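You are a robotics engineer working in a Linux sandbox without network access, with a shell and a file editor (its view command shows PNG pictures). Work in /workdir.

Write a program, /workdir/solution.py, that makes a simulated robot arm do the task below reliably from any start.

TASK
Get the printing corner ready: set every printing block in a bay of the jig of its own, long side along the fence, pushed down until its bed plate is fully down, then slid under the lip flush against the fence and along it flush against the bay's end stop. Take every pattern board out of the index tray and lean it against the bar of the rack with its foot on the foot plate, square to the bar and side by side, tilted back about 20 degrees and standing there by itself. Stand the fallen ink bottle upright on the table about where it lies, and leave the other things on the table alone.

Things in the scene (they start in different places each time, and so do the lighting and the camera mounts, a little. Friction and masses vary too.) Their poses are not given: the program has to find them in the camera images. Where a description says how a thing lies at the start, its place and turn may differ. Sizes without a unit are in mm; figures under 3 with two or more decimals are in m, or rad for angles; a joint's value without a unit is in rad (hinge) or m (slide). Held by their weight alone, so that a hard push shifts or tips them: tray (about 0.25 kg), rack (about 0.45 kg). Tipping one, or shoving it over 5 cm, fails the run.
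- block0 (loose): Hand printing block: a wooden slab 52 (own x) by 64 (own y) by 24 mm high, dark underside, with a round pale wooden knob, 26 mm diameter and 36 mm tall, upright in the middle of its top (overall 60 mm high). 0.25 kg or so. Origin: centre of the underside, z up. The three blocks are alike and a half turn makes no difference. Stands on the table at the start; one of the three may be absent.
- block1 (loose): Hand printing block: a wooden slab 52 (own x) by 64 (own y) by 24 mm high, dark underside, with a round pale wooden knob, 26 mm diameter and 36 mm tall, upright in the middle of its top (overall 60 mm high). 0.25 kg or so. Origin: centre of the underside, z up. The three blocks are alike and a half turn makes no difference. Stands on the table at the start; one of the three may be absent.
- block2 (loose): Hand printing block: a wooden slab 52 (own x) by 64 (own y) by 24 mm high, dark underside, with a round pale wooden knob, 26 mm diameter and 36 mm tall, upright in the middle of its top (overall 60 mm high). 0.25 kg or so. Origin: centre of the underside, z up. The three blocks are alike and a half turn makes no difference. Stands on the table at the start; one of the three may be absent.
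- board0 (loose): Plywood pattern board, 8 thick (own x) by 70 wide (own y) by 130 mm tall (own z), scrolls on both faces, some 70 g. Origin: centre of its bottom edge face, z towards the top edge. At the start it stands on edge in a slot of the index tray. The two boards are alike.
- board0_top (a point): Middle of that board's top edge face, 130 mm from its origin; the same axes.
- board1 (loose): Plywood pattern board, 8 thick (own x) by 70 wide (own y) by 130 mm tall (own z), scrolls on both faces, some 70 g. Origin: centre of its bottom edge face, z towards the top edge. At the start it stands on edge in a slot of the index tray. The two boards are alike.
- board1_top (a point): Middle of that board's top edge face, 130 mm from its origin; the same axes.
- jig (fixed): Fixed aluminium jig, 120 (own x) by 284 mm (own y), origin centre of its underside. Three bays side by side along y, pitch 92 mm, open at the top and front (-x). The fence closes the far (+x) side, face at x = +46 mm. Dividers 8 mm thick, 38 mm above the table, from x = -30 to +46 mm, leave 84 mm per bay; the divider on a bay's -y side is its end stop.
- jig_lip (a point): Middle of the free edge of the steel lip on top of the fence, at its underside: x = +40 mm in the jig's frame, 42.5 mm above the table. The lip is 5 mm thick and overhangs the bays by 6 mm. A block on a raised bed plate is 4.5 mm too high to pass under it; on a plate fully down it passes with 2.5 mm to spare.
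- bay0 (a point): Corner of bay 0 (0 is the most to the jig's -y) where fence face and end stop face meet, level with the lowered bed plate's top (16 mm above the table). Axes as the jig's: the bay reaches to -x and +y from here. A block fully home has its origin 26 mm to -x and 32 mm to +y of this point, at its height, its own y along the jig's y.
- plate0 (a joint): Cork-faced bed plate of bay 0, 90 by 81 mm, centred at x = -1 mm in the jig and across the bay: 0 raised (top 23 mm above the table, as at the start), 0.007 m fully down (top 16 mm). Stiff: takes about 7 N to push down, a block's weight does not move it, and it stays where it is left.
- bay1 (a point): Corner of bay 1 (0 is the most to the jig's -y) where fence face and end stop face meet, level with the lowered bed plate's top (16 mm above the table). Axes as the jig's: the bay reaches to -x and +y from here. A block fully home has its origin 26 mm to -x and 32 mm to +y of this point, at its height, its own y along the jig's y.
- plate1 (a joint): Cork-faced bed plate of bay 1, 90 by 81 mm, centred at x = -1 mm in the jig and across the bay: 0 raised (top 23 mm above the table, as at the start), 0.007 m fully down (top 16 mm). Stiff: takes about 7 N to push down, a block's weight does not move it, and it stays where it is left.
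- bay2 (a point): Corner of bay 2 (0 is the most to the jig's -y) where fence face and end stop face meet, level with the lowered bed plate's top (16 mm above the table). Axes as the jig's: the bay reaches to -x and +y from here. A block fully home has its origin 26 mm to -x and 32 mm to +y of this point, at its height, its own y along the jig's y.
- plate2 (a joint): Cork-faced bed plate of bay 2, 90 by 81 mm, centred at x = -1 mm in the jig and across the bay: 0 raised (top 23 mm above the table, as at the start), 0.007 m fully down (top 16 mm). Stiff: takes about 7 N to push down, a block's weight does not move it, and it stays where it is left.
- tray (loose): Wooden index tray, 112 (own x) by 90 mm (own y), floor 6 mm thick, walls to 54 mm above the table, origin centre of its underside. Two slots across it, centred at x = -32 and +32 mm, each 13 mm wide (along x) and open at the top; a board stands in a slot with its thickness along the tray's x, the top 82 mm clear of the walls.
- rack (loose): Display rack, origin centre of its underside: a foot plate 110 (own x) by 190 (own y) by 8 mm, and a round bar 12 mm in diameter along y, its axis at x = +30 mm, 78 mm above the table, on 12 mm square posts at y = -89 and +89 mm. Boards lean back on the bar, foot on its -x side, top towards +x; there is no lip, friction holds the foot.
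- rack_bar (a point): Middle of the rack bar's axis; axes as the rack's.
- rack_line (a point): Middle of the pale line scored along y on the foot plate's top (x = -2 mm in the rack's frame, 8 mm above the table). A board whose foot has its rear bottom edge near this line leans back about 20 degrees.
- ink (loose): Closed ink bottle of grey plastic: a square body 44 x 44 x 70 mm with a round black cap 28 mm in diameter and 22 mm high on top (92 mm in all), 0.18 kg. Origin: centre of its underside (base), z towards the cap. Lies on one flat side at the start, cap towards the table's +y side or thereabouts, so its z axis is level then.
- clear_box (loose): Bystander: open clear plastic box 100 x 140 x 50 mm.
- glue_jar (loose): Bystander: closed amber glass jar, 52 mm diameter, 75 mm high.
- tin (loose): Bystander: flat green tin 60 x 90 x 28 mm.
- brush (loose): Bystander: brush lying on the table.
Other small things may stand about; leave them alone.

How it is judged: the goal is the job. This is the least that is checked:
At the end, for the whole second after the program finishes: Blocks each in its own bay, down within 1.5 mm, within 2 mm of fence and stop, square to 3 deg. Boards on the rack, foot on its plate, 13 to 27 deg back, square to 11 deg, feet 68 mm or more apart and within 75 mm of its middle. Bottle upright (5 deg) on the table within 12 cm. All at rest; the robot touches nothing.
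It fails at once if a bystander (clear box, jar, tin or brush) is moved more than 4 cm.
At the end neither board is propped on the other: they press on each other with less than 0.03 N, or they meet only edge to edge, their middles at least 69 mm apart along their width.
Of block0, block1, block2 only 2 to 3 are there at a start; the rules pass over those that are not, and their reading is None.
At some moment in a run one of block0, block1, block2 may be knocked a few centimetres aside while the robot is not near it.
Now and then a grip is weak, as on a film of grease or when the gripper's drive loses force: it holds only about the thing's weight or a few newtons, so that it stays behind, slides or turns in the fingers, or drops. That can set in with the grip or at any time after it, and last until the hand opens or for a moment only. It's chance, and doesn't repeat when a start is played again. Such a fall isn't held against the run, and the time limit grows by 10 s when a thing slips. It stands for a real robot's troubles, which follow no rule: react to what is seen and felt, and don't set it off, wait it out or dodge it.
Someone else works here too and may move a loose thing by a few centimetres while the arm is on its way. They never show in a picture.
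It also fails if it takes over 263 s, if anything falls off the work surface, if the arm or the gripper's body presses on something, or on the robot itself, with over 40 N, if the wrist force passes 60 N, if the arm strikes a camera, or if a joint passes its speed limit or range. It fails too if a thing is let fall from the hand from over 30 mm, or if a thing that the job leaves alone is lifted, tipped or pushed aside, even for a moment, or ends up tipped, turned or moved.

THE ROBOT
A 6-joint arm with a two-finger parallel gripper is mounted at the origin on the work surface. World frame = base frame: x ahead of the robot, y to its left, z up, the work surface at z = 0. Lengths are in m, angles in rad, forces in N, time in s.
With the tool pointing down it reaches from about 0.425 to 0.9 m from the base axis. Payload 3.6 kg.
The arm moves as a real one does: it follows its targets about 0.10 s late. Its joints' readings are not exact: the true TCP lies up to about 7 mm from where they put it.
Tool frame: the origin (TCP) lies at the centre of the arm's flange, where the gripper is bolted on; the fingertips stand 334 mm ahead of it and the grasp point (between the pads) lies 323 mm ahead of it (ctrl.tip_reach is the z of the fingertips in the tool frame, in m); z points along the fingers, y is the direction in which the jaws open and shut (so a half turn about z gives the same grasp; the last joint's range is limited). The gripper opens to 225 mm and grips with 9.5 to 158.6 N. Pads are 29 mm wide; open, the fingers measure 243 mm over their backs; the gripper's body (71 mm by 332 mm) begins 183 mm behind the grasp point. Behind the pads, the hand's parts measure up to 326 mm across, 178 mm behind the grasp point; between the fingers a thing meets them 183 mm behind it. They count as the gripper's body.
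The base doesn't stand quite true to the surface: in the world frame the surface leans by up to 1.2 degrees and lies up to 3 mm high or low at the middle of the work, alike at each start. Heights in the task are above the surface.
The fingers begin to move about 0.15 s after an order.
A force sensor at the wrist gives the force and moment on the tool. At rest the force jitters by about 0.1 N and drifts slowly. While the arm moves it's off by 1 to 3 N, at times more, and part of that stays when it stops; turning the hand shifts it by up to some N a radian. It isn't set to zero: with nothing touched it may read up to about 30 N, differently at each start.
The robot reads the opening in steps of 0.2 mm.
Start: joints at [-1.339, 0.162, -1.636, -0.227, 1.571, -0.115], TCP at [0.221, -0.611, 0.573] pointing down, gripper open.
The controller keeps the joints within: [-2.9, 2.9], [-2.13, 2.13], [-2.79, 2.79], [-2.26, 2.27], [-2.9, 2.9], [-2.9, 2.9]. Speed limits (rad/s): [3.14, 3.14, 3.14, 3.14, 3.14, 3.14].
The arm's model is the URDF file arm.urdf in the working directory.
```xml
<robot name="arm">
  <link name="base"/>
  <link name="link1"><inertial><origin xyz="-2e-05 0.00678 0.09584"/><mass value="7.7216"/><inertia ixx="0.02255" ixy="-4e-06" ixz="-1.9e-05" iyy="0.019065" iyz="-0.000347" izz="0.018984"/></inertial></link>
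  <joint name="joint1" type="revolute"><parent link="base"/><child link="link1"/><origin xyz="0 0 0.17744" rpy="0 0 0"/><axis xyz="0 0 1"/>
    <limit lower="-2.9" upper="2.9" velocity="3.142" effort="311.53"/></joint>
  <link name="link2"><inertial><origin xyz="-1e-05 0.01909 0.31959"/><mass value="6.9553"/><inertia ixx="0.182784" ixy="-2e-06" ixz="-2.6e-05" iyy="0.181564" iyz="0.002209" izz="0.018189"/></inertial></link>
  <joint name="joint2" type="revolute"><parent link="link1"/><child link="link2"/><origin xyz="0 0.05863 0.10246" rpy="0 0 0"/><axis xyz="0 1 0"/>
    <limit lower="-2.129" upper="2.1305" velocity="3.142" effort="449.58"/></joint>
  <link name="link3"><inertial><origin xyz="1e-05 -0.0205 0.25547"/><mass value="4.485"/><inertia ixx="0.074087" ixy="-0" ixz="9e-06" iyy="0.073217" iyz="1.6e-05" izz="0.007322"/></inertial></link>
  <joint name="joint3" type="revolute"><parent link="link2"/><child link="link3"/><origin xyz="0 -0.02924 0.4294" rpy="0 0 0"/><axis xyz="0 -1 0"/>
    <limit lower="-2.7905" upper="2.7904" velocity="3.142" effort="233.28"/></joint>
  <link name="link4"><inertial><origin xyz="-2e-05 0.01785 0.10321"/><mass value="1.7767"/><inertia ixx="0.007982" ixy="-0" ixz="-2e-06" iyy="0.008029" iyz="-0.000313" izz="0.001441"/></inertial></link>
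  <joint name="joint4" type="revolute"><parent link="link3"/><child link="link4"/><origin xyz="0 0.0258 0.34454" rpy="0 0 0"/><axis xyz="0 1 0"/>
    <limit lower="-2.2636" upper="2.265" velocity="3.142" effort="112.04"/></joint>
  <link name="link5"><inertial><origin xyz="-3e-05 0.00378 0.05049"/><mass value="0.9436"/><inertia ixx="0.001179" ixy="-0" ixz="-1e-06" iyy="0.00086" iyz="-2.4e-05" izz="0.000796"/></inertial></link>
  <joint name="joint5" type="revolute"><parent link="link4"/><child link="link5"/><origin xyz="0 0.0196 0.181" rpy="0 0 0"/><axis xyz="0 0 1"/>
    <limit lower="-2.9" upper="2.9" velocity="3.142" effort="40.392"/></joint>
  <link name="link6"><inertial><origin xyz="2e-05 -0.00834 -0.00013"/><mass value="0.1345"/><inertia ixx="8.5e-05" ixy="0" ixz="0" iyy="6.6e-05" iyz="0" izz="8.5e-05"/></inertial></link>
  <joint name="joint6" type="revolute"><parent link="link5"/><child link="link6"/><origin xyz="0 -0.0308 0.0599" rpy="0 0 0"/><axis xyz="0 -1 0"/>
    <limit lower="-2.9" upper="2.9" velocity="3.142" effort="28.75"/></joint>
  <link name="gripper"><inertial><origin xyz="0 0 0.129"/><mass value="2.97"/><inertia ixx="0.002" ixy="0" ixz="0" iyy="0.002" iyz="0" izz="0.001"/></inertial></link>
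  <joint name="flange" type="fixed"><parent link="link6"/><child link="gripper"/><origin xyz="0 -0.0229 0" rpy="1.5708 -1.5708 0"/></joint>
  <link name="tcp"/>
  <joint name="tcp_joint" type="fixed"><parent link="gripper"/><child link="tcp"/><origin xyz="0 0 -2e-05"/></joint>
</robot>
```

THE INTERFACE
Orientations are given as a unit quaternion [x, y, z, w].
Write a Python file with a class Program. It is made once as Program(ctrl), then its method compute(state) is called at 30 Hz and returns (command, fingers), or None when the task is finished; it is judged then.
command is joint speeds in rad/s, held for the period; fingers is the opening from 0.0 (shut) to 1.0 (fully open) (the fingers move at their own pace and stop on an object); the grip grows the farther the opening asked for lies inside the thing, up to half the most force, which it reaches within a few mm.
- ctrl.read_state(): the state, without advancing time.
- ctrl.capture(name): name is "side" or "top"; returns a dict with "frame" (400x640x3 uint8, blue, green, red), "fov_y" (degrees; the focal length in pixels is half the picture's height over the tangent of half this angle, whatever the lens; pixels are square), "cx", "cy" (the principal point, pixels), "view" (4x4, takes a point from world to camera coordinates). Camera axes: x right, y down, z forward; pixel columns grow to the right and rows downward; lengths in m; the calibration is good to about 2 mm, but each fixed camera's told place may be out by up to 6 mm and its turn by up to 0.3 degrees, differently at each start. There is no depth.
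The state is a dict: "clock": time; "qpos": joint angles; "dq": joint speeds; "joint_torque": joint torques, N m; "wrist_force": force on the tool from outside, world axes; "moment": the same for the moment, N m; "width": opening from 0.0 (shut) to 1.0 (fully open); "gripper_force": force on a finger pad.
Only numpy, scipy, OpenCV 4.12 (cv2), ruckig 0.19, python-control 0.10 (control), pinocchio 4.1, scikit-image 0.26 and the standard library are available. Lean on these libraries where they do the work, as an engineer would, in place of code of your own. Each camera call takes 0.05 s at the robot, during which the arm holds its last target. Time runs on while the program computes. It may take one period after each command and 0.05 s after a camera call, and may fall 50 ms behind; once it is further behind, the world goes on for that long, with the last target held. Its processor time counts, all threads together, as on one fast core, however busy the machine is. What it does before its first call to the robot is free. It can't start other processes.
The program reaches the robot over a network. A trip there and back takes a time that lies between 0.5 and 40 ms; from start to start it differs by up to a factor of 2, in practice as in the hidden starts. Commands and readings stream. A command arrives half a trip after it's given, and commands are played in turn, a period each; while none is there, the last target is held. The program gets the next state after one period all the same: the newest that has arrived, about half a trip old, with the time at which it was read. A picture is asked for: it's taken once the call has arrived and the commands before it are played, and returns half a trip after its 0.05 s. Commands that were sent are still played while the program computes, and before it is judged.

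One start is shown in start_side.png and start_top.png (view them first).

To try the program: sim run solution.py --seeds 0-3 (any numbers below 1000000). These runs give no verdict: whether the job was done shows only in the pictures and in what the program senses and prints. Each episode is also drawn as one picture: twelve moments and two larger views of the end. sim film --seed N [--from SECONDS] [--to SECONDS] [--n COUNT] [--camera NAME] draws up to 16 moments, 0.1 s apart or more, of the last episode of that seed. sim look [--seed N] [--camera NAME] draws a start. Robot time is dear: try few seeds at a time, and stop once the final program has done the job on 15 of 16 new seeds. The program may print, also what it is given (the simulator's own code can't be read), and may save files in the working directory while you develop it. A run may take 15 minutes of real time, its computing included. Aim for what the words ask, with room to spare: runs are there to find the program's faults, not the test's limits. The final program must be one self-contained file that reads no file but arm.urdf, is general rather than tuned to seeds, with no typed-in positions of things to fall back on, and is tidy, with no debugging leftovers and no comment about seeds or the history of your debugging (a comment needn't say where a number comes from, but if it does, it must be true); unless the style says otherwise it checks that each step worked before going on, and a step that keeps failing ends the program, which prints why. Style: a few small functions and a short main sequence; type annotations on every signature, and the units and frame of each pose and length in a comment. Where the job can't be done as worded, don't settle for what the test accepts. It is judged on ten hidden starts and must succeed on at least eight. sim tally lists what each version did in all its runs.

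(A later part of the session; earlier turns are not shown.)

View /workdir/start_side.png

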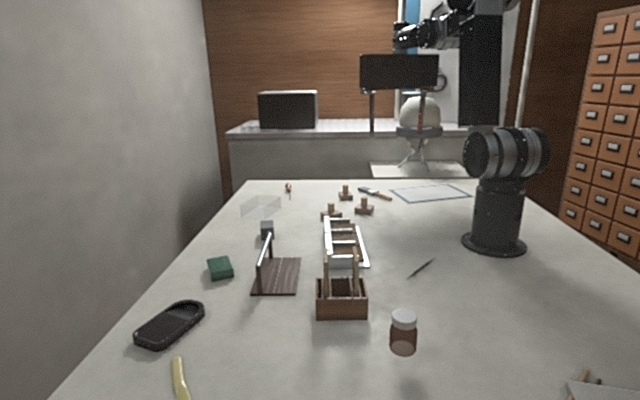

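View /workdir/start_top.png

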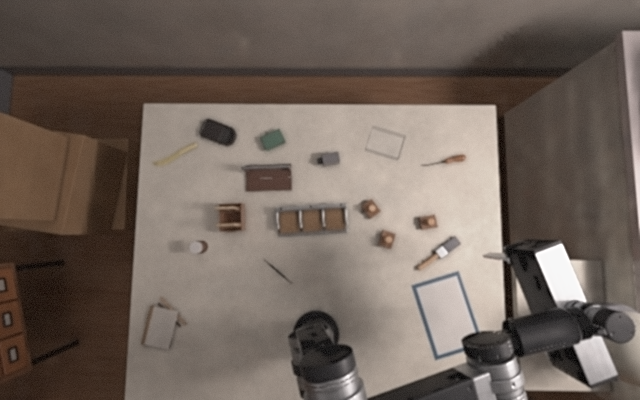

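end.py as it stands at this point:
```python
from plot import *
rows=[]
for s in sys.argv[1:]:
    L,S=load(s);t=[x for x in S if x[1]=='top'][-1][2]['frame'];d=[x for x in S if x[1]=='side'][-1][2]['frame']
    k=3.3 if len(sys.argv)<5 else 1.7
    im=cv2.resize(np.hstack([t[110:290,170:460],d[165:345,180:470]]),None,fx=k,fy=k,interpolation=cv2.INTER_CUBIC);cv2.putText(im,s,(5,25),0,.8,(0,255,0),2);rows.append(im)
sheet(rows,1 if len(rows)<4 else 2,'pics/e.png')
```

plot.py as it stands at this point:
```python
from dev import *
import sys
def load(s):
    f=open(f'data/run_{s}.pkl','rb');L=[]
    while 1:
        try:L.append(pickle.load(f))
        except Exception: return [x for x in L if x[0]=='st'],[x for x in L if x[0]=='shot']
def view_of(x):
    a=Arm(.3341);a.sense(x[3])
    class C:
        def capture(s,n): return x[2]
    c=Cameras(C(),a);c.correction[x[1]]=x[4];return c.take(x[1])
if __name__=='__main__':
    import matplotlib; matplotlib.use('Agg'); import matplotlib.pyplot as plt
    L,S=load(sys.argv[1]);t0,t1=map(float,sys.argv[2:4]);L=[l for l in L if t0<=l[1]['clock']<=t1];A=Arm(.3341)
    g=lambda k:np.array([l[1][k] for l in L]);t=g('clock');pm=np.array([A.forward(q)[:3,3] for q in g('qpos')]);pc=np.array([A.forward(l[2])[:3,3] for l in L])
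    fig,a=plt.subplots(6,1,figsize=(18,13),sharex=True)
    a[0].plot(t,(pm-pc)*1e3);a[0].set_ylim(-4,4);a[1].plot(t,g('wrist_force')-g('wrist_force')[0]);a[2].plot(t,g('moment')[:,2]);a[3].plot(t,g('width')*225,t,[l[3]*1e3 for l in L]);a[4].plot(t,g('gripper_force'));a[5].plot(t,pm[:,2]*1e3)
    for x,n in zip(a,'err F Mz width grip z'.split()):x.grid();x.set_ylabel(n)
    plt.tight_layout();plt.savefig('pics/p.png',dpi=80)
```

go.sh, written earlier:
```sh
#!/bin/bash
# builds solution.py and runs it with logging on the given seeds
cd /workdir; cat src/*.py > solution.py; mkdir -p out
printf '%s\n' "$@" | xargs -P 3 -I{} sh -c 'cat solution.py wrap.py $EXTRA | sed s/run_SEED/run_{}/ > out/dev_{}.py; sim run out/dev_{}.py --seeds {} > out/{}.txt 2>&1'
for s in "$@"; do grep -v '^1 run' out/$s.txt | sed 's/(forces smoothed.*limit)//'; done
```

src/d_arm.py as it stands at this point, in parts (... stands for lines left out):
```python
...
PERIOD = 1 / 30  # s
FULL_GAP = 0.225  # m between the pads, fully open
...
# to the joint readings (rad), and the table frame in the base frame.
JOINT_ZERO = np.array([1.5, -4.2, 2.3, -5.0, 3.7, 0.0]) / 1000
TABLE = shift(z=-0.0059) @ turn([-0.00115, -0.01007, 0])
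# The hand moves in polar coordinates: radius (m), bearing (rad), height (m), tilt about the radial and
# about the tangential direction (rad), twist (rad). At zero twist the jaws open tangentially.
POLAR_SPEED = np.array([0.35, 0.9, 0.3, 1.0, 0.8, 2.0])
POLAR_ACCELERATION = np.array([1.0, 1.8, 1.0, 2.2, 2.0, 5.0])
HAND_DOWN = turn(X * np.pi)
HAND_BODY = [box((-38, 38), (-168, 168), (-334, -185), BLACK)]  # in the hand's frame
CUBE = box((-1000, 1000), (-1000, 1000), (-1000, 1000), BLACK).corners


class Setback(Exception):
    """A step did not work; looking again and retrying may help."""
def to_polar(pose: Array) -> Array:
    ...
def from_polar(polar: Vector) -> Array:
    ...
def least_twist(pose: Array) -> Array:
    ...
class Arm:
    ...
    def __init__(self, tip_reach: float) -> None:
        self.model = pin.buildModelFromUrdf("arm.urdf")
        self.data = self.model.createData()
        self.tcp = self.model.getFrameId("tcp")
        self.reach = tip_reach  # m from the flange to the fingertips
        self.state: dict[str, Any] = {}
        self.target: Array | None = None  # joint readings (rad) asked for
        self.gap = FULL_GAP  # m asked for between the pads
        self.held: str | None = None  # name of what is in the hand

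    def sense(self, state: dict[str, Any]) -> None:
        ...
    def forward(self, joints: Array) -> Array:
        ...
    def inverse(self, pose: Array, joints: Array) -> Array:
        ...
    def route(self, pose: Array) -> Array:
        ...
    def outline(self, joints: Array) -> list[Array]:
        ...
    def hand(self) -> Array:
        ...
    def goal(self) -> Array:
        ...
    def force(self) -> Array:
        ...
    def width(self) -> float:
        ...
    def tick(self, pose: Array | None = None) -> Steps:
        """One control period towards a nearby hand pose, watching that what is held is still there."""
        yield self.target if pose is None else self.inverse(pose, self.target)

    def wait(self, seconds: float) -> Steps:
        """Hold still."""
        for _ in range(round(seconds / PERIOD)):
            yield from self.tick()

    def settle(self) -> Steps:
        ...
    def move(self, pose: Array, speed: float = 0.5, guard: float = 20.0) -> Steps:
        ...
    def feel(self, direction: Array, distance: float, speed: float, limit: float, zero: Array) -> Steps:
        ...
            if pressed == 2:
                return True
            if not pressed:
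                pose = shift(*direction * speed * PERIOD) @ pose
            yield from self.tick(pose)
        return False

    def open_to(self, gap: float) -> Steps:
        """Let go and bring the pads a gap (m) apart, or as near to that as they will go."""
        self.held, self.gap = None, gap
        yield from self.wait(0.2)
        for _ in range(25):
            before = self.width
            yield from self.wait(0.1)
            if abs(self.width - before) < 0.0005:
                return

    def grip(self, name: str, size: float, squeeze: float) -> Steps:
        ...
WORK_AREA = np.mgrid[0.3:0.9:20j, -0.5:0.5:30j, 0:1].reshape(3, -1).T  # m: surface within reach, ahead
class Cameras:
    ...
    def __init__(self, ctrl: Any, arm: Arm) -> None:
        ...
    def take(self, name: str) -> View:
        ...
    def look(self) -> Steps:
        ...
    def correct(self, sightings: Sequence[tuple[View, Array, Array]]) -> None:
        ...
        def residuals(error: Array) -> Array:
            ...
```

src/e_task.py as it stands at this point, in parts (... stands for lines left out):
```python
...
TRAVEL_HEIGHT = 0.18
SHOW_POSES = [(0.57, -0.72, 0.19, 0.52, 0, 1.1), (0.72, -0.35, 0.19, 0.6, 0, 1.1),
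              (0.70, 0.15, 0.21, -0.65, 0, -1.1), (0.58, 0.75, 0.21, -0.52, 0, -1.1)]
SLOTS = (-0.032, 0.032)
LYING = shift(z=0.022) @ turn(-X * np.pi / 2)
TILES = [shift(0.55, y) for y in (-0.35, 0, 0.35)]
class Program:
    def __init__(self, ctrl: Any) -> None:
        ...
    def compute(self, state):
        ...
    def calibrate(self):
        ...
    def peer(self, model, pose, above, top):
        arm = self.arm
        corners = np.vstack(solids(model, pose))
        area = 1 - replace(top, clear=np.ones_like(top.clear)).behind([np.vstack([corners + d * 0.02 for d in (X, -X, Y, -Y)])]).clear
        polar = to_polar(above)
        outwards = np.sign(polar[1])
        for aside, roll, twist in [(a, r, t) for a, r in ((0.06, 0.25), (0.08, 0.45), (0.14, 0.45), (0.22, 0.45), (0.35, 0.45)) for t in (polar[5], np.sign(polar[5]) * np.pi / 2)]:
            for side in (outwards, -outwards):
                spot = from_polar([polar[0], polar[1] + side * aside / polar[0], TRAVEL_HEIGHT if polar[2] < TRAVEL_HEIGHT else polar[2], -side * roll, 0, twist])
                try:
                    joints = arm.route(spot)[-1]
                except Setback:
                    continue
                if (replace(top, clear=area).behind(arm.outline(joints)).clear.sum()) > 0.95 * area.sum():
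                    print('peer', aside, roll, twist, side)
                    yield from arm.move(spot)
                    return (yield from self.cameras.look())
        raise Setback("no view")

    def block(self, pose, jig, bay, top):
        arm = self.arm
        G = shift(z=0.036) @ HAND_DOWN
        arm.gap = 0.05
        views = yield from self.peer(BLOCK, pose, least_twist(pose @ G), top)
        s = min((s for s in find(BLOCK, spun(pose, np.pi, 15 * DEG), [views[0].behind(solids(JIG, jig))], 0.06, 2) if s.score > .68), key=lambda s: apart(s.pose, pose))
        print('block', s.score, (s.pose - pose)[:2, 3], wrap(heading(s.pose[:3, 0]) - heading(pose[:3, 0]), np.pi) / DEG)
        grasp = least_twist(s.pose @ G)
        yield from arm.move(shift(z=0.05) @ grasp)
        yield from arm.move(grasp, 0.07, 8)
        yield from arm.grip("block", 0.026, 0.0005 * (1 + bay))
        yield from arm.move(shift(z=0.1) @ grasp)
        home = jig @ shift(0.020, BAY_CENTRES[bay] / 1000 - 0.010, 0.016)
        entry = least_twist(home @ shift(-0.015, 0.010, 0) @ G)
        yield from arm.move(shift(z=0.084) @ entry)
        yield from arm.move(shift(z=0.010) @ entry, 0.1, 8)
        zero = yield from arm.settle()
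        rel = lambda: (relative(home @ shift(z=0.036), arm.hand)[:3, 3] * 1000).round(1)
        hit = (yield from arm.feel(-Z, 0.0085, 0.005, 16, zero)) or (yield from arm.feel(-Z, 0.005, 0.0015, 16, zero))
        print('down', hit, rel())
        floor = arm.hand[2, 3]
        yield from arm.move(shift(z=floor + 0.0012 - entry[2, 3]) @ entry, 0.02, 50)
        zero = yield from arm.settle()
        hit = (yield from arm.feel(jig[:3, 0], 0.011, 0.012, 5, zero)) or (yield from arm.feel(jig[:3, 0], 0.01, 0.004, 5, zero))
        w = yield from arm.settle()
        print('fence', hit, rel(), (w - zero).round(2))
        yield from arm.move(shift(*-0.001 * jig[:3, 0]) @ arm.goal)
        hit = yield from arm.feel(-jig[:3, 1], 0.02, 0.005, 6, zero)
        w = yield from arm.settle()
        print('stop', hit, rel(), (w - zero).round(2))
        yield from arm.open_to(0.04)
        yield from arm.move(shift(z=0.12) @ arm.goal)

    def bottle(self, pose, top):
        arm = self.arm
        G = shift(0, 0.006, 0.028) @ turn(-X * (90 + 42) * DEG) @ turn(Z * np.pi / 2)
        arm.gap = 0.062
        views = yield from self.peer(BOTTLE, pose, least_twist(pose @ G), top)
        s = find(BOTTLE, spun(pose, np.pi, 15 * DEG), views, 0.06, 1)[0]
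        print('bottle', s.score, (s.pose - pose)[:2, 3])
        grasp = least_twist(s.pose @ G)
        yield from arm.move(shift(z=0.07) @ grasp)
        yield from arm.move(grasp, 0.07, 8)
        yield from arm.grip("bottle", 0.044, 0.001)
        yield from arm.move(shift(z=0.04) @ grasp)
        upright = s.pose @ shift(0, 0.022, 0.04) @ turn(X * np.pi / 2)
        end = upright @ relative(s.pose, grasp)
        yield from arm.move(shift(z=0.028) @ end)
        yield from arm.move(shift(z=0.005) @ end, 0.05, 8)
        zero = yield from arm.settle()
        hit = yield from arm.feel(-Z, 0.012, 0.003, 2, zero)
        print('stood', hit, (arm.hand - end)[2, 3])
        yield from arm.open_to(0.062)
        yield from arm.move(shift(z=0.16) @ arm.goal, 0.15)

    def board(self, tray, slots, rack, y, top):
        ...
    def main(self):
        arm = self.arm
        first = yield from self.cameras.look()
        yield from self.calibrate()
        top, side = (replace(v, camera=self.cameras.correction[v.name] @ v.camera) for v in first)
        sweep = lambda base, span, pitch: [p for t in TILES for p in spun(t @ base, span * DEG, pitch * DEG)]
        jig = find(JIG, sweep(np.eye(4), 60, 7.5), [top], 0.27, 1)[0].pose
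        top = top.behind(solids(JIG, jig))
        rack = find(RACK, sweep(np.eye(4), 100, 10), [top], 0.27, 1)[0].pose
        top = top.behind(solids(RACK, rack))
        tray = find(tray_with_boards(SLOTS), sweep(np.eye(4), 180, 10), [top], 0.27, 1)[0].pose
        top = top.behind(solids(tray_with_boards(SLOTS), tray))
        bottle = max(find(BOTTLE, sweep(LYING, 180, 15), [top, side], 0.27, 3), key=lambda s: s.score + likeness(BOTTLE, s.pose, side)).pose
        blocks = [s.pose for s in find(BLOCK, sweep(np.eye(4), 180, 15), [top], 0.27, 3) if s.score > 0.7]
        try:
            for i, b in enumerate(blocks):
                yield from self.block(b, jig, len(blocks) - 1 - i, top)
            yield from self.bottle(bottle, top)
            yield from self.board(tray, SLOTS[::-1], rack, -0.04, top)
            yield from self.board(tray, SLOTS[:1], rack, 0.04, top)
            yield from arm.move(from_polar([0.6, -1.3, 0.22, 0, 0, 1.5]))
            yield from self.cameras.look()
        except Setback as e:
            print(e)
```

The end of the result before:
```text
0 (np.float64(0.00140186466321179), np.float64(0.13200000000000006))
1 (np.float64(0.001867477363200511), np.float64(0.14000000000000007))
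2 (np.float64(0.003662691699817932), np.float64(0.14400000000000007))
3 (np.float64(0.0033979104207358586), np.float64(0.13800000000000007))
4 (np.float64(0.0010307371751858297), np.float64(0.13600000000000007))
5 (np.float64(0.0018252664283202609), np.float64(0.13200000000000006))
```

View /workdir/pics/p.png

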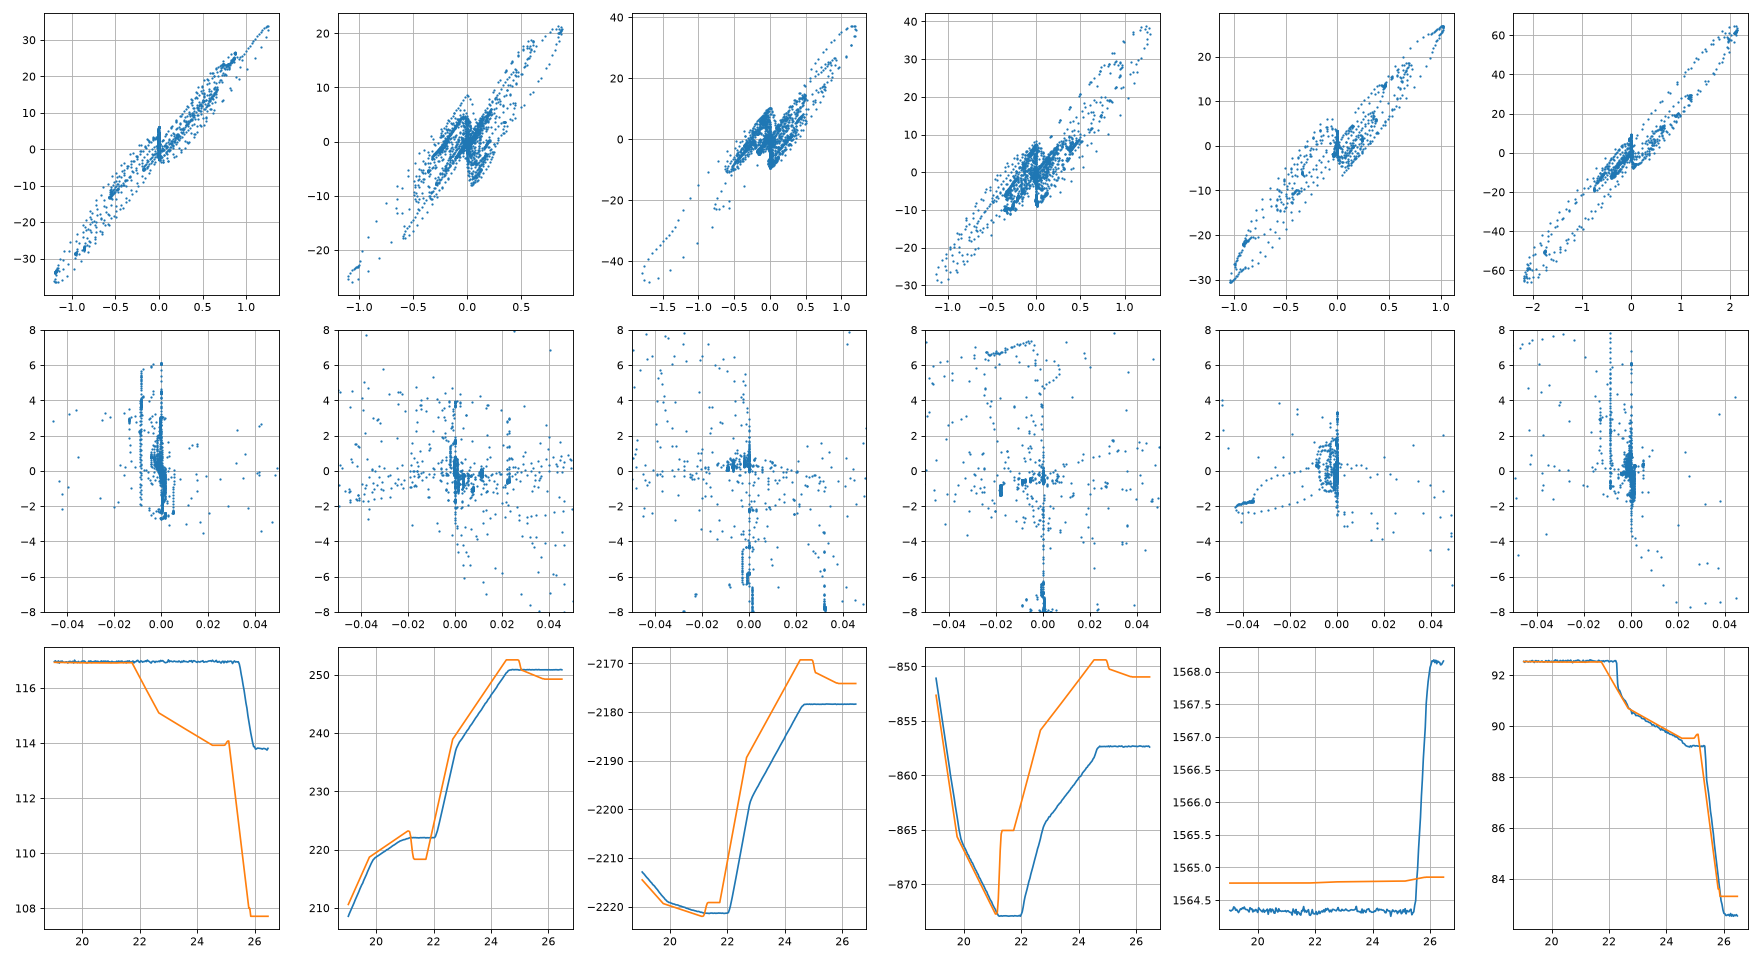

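```bash
cd /workdir; python - <<'E'
p='src/d_arm.py';s=open(p).read()
s=s.replace('''    def open_to(''','''    def slide(self, frame: Array, axis: int, push: Vector, zero: Array, squaring: float = 0.0) -> Steps:
        """Bear on the surroundings with the force push (N, in the frame's axes) until the hand stalls along
        one of those axes, as it should near the frame's origin. zero is the free wrist reading. The hand
        yields to a moment about the vertical at squaring (rad/s per N m)."""
        axes, pose, sign = frame[:3, :3], self.goal, np.sign(push[axis])
        history = []
        for _ in range(round(9 / PERIOD)):
            exerted = (zero[:3] - self.force) @ axes
            moment = self.state["moment"][2] - zero[5]
            past = sign * relative(frame, self.hand)[axis, 3]
            history.append((past, exerted[axis] / push[axis], moment * squaring))
            recent = np.array(history[-12:])
            if np.ptp(recent[:, 0]) < 0.0003 and recent[:, 1].mean() > 0.85 and len(recent) == 12:
                if abs(recent[:, 2].mean()) < 1.2 * DEG:
                    return
            if past > 0.007 or np.linalg.norm(exerted) > 40:
                break
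            velocity = YIELD_RATE * (push - exerted)
            if past < -0.005 and exerted[axis] / push[axis] < 0.6:
                velocity[axis] = sign * 0.008
            pose = nudge(pose, PERIOD * np.r_[axes @ velocity, Z * squaring * moment])
            yield from self.tick(pose)
        raise Setback(f"the {self.held} did not come to a firm stop")

    def open_to(''')
s=s.replace("HAND_DOWN = turn","YIELD_RATE = np.array([0.3, 0.8, 0.2]) / 1000  # m/s per N: the arm is stiffest vertically, softest sideways\nHAND_DOWN = turn")
s=s.replace('''self.inverse(pose, self.target)

''','''self.inverse(pose, self.target)
        self.empty_for = self.empty_for + 1 if self.held and self.state["gripper_force"] < 0.1 else 0
        if self.empty_for > 3:
            name, self.held = self.held, None
            raise Setback(f"the {name} slipped out of the hand")

''').replace("  # name of what is in the hand\n","  # name of what is in the hand\n        self.empty_for = 0  # periods for which the pads have not felt it\n")
open(p,'w').write(s)
p='src/e_task.py';s=open(p).read()
a=s.index("        floor = arm.hand[2, 3]");b=s.index("        yield from arm.open_to(0.04)")
s=s[:a]+'''        yield from arm.slide(home, 0, (14, 0, -5), zero, 0.15)
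        print('fence', rel(), arm.state['moment'][2] - zero[5], (to_polar(arm.hand) - to_polar(entry))[[1, 5]].sum() / DEG)
        yield from arm.slide(home, 1, (6, -12, -5), zero)
        print('stop', rel())
'''+s[b:]
s=s.replace("0.0005 * (1 + bay)","0.0015").replace("shift(z=0.005) @ end","shift(z=0.010) @ end").replace("arm.feel(-Z, 0.012, 0.003","arm.feel(-Z, 0.02, 0.005").replace("                    print('peer', aside, roll, twist, side)\n","")
a=s.index("        try:\n            for i, b in")
s=s[:a]+'''        for job in [*(self.block(b, jig, len(blocks) - 1 - i, top) for i, b in enumerate(blocks)), self.bottle(bottle, top), self.board(tray, SLOTS[::-1], rack, -0.04, top), self.board(tray, SLOTS[:1], rack, 0.04, top)]:
            try:
                yield from job
            except (Setback, ValueError, IndexError) as e:
                print('SETBACK', e)
                yield from arm.open_to(arm.gap + 0.015)
                yield from arm.move(shift(z=0.2 - arm.goal[2, 3]) @ arm.goal)
        yield from arm.move(from_polar([0.65, -1.22, 0.25, 0, 0, 0]))
        yield from self.cameras.look()
'''
s=s.replace("jig))], 0.06, 2)","jig))], 0.10, 2)")
open(p,'w').write(s)
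E
time ./go.sh 1 6 7 12 13 14 20 22; python end.py 1 6 7 12 13 14 20 22; python plot.py 7 16 32
```

View /workdir/pics/e.png

View /workdir/pics/p.png

```text
seed 1: ran (90.39 s, 1.25 s of it while the program computed)
  peaks : {'wrist_N': 31.94, 'joint_speed': 0.69}; upsets: ['block2 knocked at 47.9 s']
  printed:
    [7.8] top [-1.3   0.78 -0.29 -0.87 -1.66 -0.08] [ 0.1 -0.1 -0.2  0.1  0.4 -0.2  0.   0. ]
    [7.8] side [ 0.48 -0.16  0.33 -0.45 -0.01  0.16] [ 0.1 -0.2  0.1  0.  -0.2  0.1 -0.   0. ]
    [11.7] block 0.9057838216124187 [-0.0001  0.0001] -0.2282495281988338
    [14.2] block 0.025250711553855734 35.964640974998474
    [20.9] down True [-14.2   9.8   0.3]
    [25.1] fence [4.9 9.3 0.7] -0.01574728868874345 1.0111826776867854
    [27.5] stop [4.8 1.  1. ]
    [30.6] block 0.9075491353073493 [ 0.0002 -0.    ] 0.06654523129648661
    [33.1] block 0.025250711553855734 35.99034905433655
    [39.5] down True [-14.3   9.8   0.3]
    [43.7] fence [ 3.6 10.2  0.8] 0.016183653049128943 1.4295913417666402
    [45.7] stop [3.3 0.7 0.6]
    [48.7] bottle 0.6357462114204289 [ 0.0001 -0.    ]
    [51.6] bottle 0.04412745708440808 46.98162652552128
    [57.1] stood True 0.0014018755773315475
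    [61.0] tray 0.9199911808617763 [ 0.0001 -0.0006]
    [63.6] board 0.007844881259450324 26.135664582252502
    [66.2] rack 0.8668691763037084 [-0.0011 -0.0002]
    [71.0] leant True -0.0005442588032073259
    [73.9] tray 0.9325180684062845 [-0.0031 -0.0021]
    [76.5] board 0.007844881259450324 26.137506365776062
    [79.5] rack 0.757121062002955 [-0.0017  0.0005]
    [84.3] leant True -0.00044302426796491434
seed 1 drawn, picture: /workdir/pics/film_38_1.png
seed 6: ran (108.34 s, 1.31 s of it while the program computed)
  peaks : {'wrist_N': 35.78, 'joint_speed': 0.7}; upsets: ['block0 knocked at 19.1 s']
  printed:
    [7.8] top [ 0.17  0.23 -0.5  -0.17  0.34 -1.62] [-0.1  0.  -0.2  0.1  0.5 -0.1 -0.1 -0.1]
    [7.8] side [ 0.74 -0.18 -0.84  0.32  0.39  0.26] [-0.1 -0.3 -0.1  0.7  0.5 -0.1 -0.2  0. ]
    [11.9] block 0.9052972361944047 [-0.     -0.0001] -0.10344067021361514
    [14.4] block 0.025250711553855734 35.956159830093384
    [21.3] down True [-14.3  10.2   0.4]
    [25.4] fence [3.1 7.2 0.9] 0.018919910610818547 2.6779374780752008
    [27.1] stop [3.  0.6 1. ]
    [30.2] block 0.8550181616591706 [0.0148 0.0614] -0.2921206351579972
    [33.2] block 0.025250711553855734 35.950130224227905
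    [39.5] down True [-14.3  10.    0.2]
    [43.6] fence [ 2.9 10.   0.6] -0.0035877976399200096 -1.7274485434898557
    [45.7] stop [3.2 0.2 1.9]
    [48.9] block 0.829118733688206 [0.0002 0.0001] 1.3855013752699057
    [51.6] block 0.025250711553855734 35.96303343772888
    [58.1] down True [-14.4   9.9   0.2]
    [61.7] fence [ 3.5 11.   0.5] 0.011840964375913865 0.08129937931003064
    [64.3] stop [3.5 0.1 0.8]
    [67.2] bottle 0.6616705434565143 [ 0.0001 -0.0001]
    [70.5] bottle 0.04437260962376589 60.521717123583585
    [76.2] stood True 0.0010106242630938088
    [80.0] tray 0.8530755063206944 [-0.0002  0.0001]
    [82.6] board 0.007844881259450324 26.136318147182465
    [85.3] rack 0.8366527380305966 [0.0001 0.0001]
    [89.8] leant True -0.0006857830335925408
    [92.8] tray 0.8609077797010157 [-0.0041 -0.003 ]
    [95.4] board 0.007844881259450324 26.13089919090271
    [98.1] rack 0.809037779075754 [-0.0013 -0.0003]
    [102.5] leant True -0.0006654466805457171
seed 6 drawn, picture: /workdir/pics/film_37_6.png
seed 7: ran (106.77 s, 1.22 s of it while the program computed)
  peaks : {'wrist_N': 32.64, 'joint_speed': 0.67}; upsets: ['block1 knocked at 30.9 s']
  printed:
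    [7.8] top [ 0.09  0.2  -0.33 -0.12  0.19 -1.72] [ 0.   0.  -0.2  0.3  0.2 -0.1 -0.  -0.2]
    [7.8] side [ 1.29 -0.49 -0.34 -0.06 -1.85  0.23] [ 0.2 -0.6  0.2  0.1  0.   0.4 -0.4 -0. ]
    [11.7] block 0.864283030993149 [-0.  0.] 0.09274708472126598
    [14.2] block 0.025250711553855734 35.997918248176575
    [18.7] down True [-13.8  10.    7.2]
    [26.1] fence [ 4.4 11.9  7.5] -0.014410774540424914 -2.6160657154441624
    [29.1] stop [3.9 1.1 7.2]
    [32.0] block 0.8628692732995794 [ 0.0001 -0.    ] 0.026509810754085334
    [34.5] block 0.025250711553855734 35.994388461112976
    [41.0] down True [-14.4   9.8   0.2]
    [44.6] fence [2.7 9.4 0.9] 0.00017715561265888025 0.6655283797950197
    [46.5] stop [2.5 0.7 1. ]
    [49.6] block 0.8617126894680482 [-0.      0.0001] -0.8047223389805748
    [52.0] block 0.025250711553855734 35.94589948654175
    [58.5] down True [-14.4   9.8   0.3]
    [61.9] fence [ 1.5 10.5  0.9] 0.0021202436096099675 -1.2459331101730626
    [63.8] stop [1.3 0.8 0.6]
    [66.5] bottle 0.7780935405836161 [-0.0002  0.0012]
    [69.5] bottle 0.04461776216312372 69.73318397464027
    [74.2] stood True 0.005733828410683834
    [78.0] tray 0.8508015704432106 [0.0001 0.0001]
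    [80.6] board 0.007844881259450324 26.136681139469147
    [83.2] rack 0.8804133021153087 [-0.0017  0.0003]
    [87.9] leant True -0.0006387270259525513
    [90.8] tray 0.85679441353806 [-0.0023 -0.0004]
    [93.4] board 0.007844881259450324 26.12856924533844
    [96.2] rack 0.8559265718967866 [-0.001   0.0003]
    [100.8] leant True -0.000529954649386627
seed 7 drawn, picture: /workdir/pics/film_36_7.png
seed 12: ran (106.62 s, 1.24 s of it while the program computed)
  peaks : {'wrist_N': 31.81, 'joint_speed': 0.69}; upsets: ['block0 knocked at 14.6 s']
  printed:
    [7.8] top [-0.53  0.03 -0.17  0.02 -0.68  0.3 ] [ 0.2  0.  -0.4 -0.   0.1 -0.1  0.1  0.1]
    [7.8] side [ 1.46 -0.72 -0.44 -0.08 -2.4  -0.34] [ 0.3 -0.1  0.1 -0.1  0.1  0.2 -0.6  0.1]
    [11.9] block 0.8554295773477256 [-0.0004  0.    ] -2.2196533951542676
    [14.7] block 0.025250711553855734 35.94990670681
    [19.2] down True [-13.8   9.9   7.1]
    [25.9] fence [ 1.5 10.6  7.1] -0.055065312701131436 -1.9297387055876023
    [28.7] stop [ 1.4 -1.7  7.2]
    [31.6] block 0.9022426407361804 [0.0002 0.0001] 0.21897747091097938
    [34.1] block 0.025250711553855734 35.95842719078064
    [40.4] down True [-14.4   9.7   0.3]
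    [43.7] fence [1.5 9.9 0.8] 0.011787819655181928 0.014593198101499496
    [45.7] stop [ 1.4 -1.9  0.5]
    [48.5] block 0.9357631283614626 [0.0367 0.0018] 35.21691983549762
    [51.0] block 0.025250711553855734 35.9527051448822
    [57.1] down True [-14.4   9.6   0.3]
    [60.5] fence [ 2.4 10.1  0.7] 0.05695723616551056 0.13205899065129437
    [63.3] stop [ 2.2 -2.2  0.4]
    [66.2] bottle 0.6670088100348849 [-0.0004 -0.0004]
    [69.1] bottle 0.04388230454505025 42.4426406621933
    [73.9] stood True 0.00483514346844539
    [77.6] tray 0.8537528697222284 [0.0001 0.0001]
    [80.2] board 0.007844881259450324 26.140365600585938
    [82.9] rack 0.8661677526216306 [-0.0018 -0.0001]
    [87.6] leant True -0.0007352673008923782
    [90.5] tray 0.8796827757386335 [-0.0018  0.0002]
    [93.1] board 0.007844881259450324 26.133921146392822
    [95.9] rack 0.6667301309391852 [-0.0052 -0.0003]
    [100.6] leant True -0.000758865178705076
seed 12 drawn, picture: /workdir/pics/film_39_12.png
seed 13: ran (103.32 s, 1.16 s of it while the program computed)
  peaks : {'wrist_N': 33.37, 'joint_speed': 0.69}; upsets: ['block0 was moved 32 mm at 1.2 s', 'block0 knocked at 46.8 s']
  printed:
    [7.8] top [-0.58 -0.55 -1.32  0.71 -0.52 -0.47] [-0.2 -0.1 -0.1  0.3  0.3 -0.1  0.1  0. ]
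    [7.8] side [ 1.28 -1.14  0.19 -0.52 -0.76 -0.29] [ 0.3 -0.1  0.2 -0.4 -0.1  0.3 -0.2  0.1]
    [11.8] block 0.9188754768410153 [-0.0166 -0.0265] -0.9604708744228044
    [14.5] block 0.025250711553855734 35.95208287239075
    [21.2] down True [-14.3   9.9   0.4]
    [24.7] fence [ 2.8 10.3  0.8] -0.019917590962523102 -0.8727866419979955
    [27.3] stop [ 2.5 -0.3  0.7]
    [30.1] block 0.9009633087798317 [ 0.0002 -0.0001] -0.5006293195858499
    [32.6] block 0.025250711553855734 35.99795401096344
    [37.4] down True [-14.1   9.8   4. ]
    [40.9] fence [2.6 9.8 4.3] 0.0044457346350120774 0.6219984820138292
    [42.8] stop [ 2.3 -0.6  4.2]
    [45.7] block 0.8993003788608032 [ 0.0004 -0.0003] -2.6269167674287575
    [48.2] block 0.025250711553855734 35.991915464401245
    [54.6] down True [-14.4   9.7   0.3]
    [58.1] fence [1.8 9.1 0.9] -0.006525291894057261 -1.5741157617577726
    [60.6] stop [ 1.4 -0.8  0.5]
    [63.5] bottle 0.8151200886933316 [-0.0002  0.001 ]
    [66.3] bottle 0.04412745708440808 43.52946705821523
    [71.0] stood True 0.005375664301200046
    [74.8] tray 0.8803143607950686 [-0.0001 -0.0001]
    [77.3] board 0.007844881259450324 26.137151420116425
    [80.0] rack 0.8949850376532595 [-0.0003  0.0009]
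    [84.7] leant True -0.0006506210205417806
    [87.7] tray 0.8980038645715934 [-0.0047 -0.0013]
    [90.3] board 0.007844881259450324 26.1386239528656
    [92.8] rack 0.8059416817956482 [-0.0011  0.0013]
    [97.5] leant True -0.0006547170103727018
seed 13 drawn, picture: /workdir/pics/film_40_13.png
seed 14: ran (105.69 s, 1.19 s of it while the program computed)
  peaks : {'wrist_N': 31.25, 'joint_speed': 0.67}; upsets: ['block2 knocked at 46.8 s']
  printed:
    [7.8] top [-0.8   0.31 -1.24 -0.28 -0.79 -1.73] [-0.1 -0.  -0.2  0.3  0.5 -0.3  0.1 -0.1]
    [7.8] side [ 1.05 -0.18 -0.27  0.16 -1.49 -0.1 ] [ 0.3 -0.   0.2 -0.1 -0.   0.2 -0.3 -0.1]
    [11.7] block 0.8758289978792175 [0.0007 0.0013] -3.5660421844920616
    [14.2] block 0.025250711553855734 35.98607540130615
    [20.8] down True [-14.1   9.8   0.3]
    [24.6] fence [ 1.7 10.9  0.9] -0.015211110732633315 -2.676232502792952
    [26.7] stop [ 1.3 -0.4  0.6]
    [30.0] block 0.8984261219265025 [0.0002 0.001 ] 0.40042394607922727
    [32.5] block 0.025250711553855734 35.953561663627625
    [39.1] down True [-14.3   9.6   0.4]
    [42.6] fence [1.4 9.9 1. ] 0.0131693237869846 1.3477296459440213
    [44.9] stop [ 1.1 -0.7  0.7]
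    [47.8] block 0.9013080840127342 [0.0005 0.0005] -1.181559782215781
    [50.3] block 0.025250711553855734 35.96608757972717
    [56.6] down True [-14.3   9.5   0.4]
    [60.6] fence [5.4 9.4 0.7] 0.09107178409877487 0.11245154874583149
    [62.9] stop [ 5.2 -0.6  0.5]
    [65.7] bottle 0.8770667314280499 [0.0002 0.0014]
    [68.5] bottle 0.04437260962376589 60.482406225237355
    [73.4] stood True 0.0044881110177486805
    [77.2] tray 0.847150471144201 [0.0003 0.0003]
    [79.7] board 0.007844881259450324 26.12650752067566
    [82.5] rack 0.9076472861275907 [0.0003 0.0007]
    [86.7] leant True 0.0011912826151665168
    [89.9] tray 0.8781750063072585 [-0.0034 -0.0013]
    [92.5] board 0.007844881259450324 26.13386571407318
    [95.4] rack 0.7190033630000661 [0.0002 0.001 ]
    [99.9] leant True -0.0005038828125428496
seed 14 drawn, picture: /workdir/pics/film_41_14.png
seed 20: ran (92.91 s, 1.27 s of it while the program computed)
  peaks : {'wrist_N': 32.52, 'joint_speed': 0.67}; upsets: ['block0 was moved 26 mm at 1.3 s']
  printed:
    [7.9] top [ 0.43  0.06 -1.43 -0.01  0.8  -1.25] [-0.2  0.1 -0.3  0.2  0.4 -0.3  0.1 -0. ]
    [7.9] side [ 0.42 -1.11  0.01 -0.04 -1.47 -0.41] [ 0.3 -0.6  0.1  0.9  0.  -0.3 -0.2  0.3]
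    [11.8] block 0.8357388045165708 [-0.0211  0.0153] -1.6998561591402486
    [14.3] block 0.025250711553855734 35.96870005130768
    [20.6] down True [-14.3   9.8   0.2]
    [24.9] fence [ 1.9 11.8  0.7] -0.008513627976239502 -3.900182605654743
    [26.8] stop [1.8 0.4 0.5]
    [29.9] block 0.7032878808541858 [-0.0001 -0.0003] 0.4798005600283597
    [32.4] block 0.025250711553855734 35.963632464408875
    [38.8] down True [-14.4   9.6   0.3]
    [45.1] fence [-4.6  6.6  1. ] 0.046837813672151285 7.03705814633628
    [47.3] stop [-5.  -6.3  0.4]
    [50.4] bottle 0.8766464052767371 [ 0. -0.]
    [53.8] bottle 0.04388230454505025 38.57752203941345
    [59.4] stood True 0.0010995763338359152
    [63.3] tray 0.8503264507578693 [0.     0.0002]
    [65.9] board 0.007844881259450324 26.13551527261734
    [68.7] rack 0.8405491712400995 [-0.0003 -0.0007]
    [73.5] leant True -0.0006187723282082558
    [76.5] tray 0.8693984418661986 [-0.0015  0.0007]
    [79.1] board 0.007844881259450324 26.140615940093994
    [82.1] rack 0.6850979589519917 [0.0003 0.002 ]
    [86.8] leant True -0.0005529509864345694
seed 20 drawn, picture: /workdir/pics/film_42_20.png
seed 22: ran (77.81 s, 1.28 s of it while the program computed)
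  peaks : {'wrist_N': 30.3, 'joint_speed': 0.69}
  printed:
    [7.8] top [ 0.18  0.12 -1.02 -0.07  0.21  0.21] [ 0.  -0.1 -0.3  0.1  0.   0.   0.1 -0.1]
    [7.8] side [ 0.99 -1.58 -0.15 -1.2  -0.26 -0.2 ] [ 0.2 -0.4 -0.1 -0.1  0.2  0.1 -0.3  0.3]
    [11.7] block 0.8857932501577098 [0.0001 0.0001] -0.36783574184276846
    [14.2] block 0.025250711553855734 35.99016487598419
    [14.7] SETBACK the block slipped out of the hand
    [17.9] block 0.8837046425830515 [ 0.0002 -0.0002] -1.4591547815544694
    [20.4] block 0.025250711553855734 35.98921179771423
    [26.9] down True [-14.3   9.7   0.4]
    [32.2] fence [4.8 8.3 0.9] 0.005684444572548852 4.560906417783094
    [34.0] stop [ 4.7 -1.3  0.6]
    [37.1] bottle 0.6863017774549663 [-0.0003  0.002 ]
    [40.0] bottle 0.04388230454505025 42.26307034492493
    [45.2] stood True 0.003331950626055697
    [49.0] tray 0.8710737540316266 [-0.     -0.0002]
    [51.6] board 0.007844881259450324 26.138814389705658
    [54.3] rack 0.8609543644835702 [-0.0007 -0.0004]
    [58.9] leant True -0.000637896710049074
    [62.0] tray 0.880615706521474 [-0.0011 -0.0008]
    [64.5] board 0.007844881259450324 26.135418713092804
    [67.4] rack 0.8385321876909325 [-0.0017  0.0004]
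    [71.9] leant True -0.0006230873539893877
seed 22 drawn, picture: /workdir/pics/film_43_22.png

real	2m53.143s
user	0m0.233s
sys	0m0.041s
```

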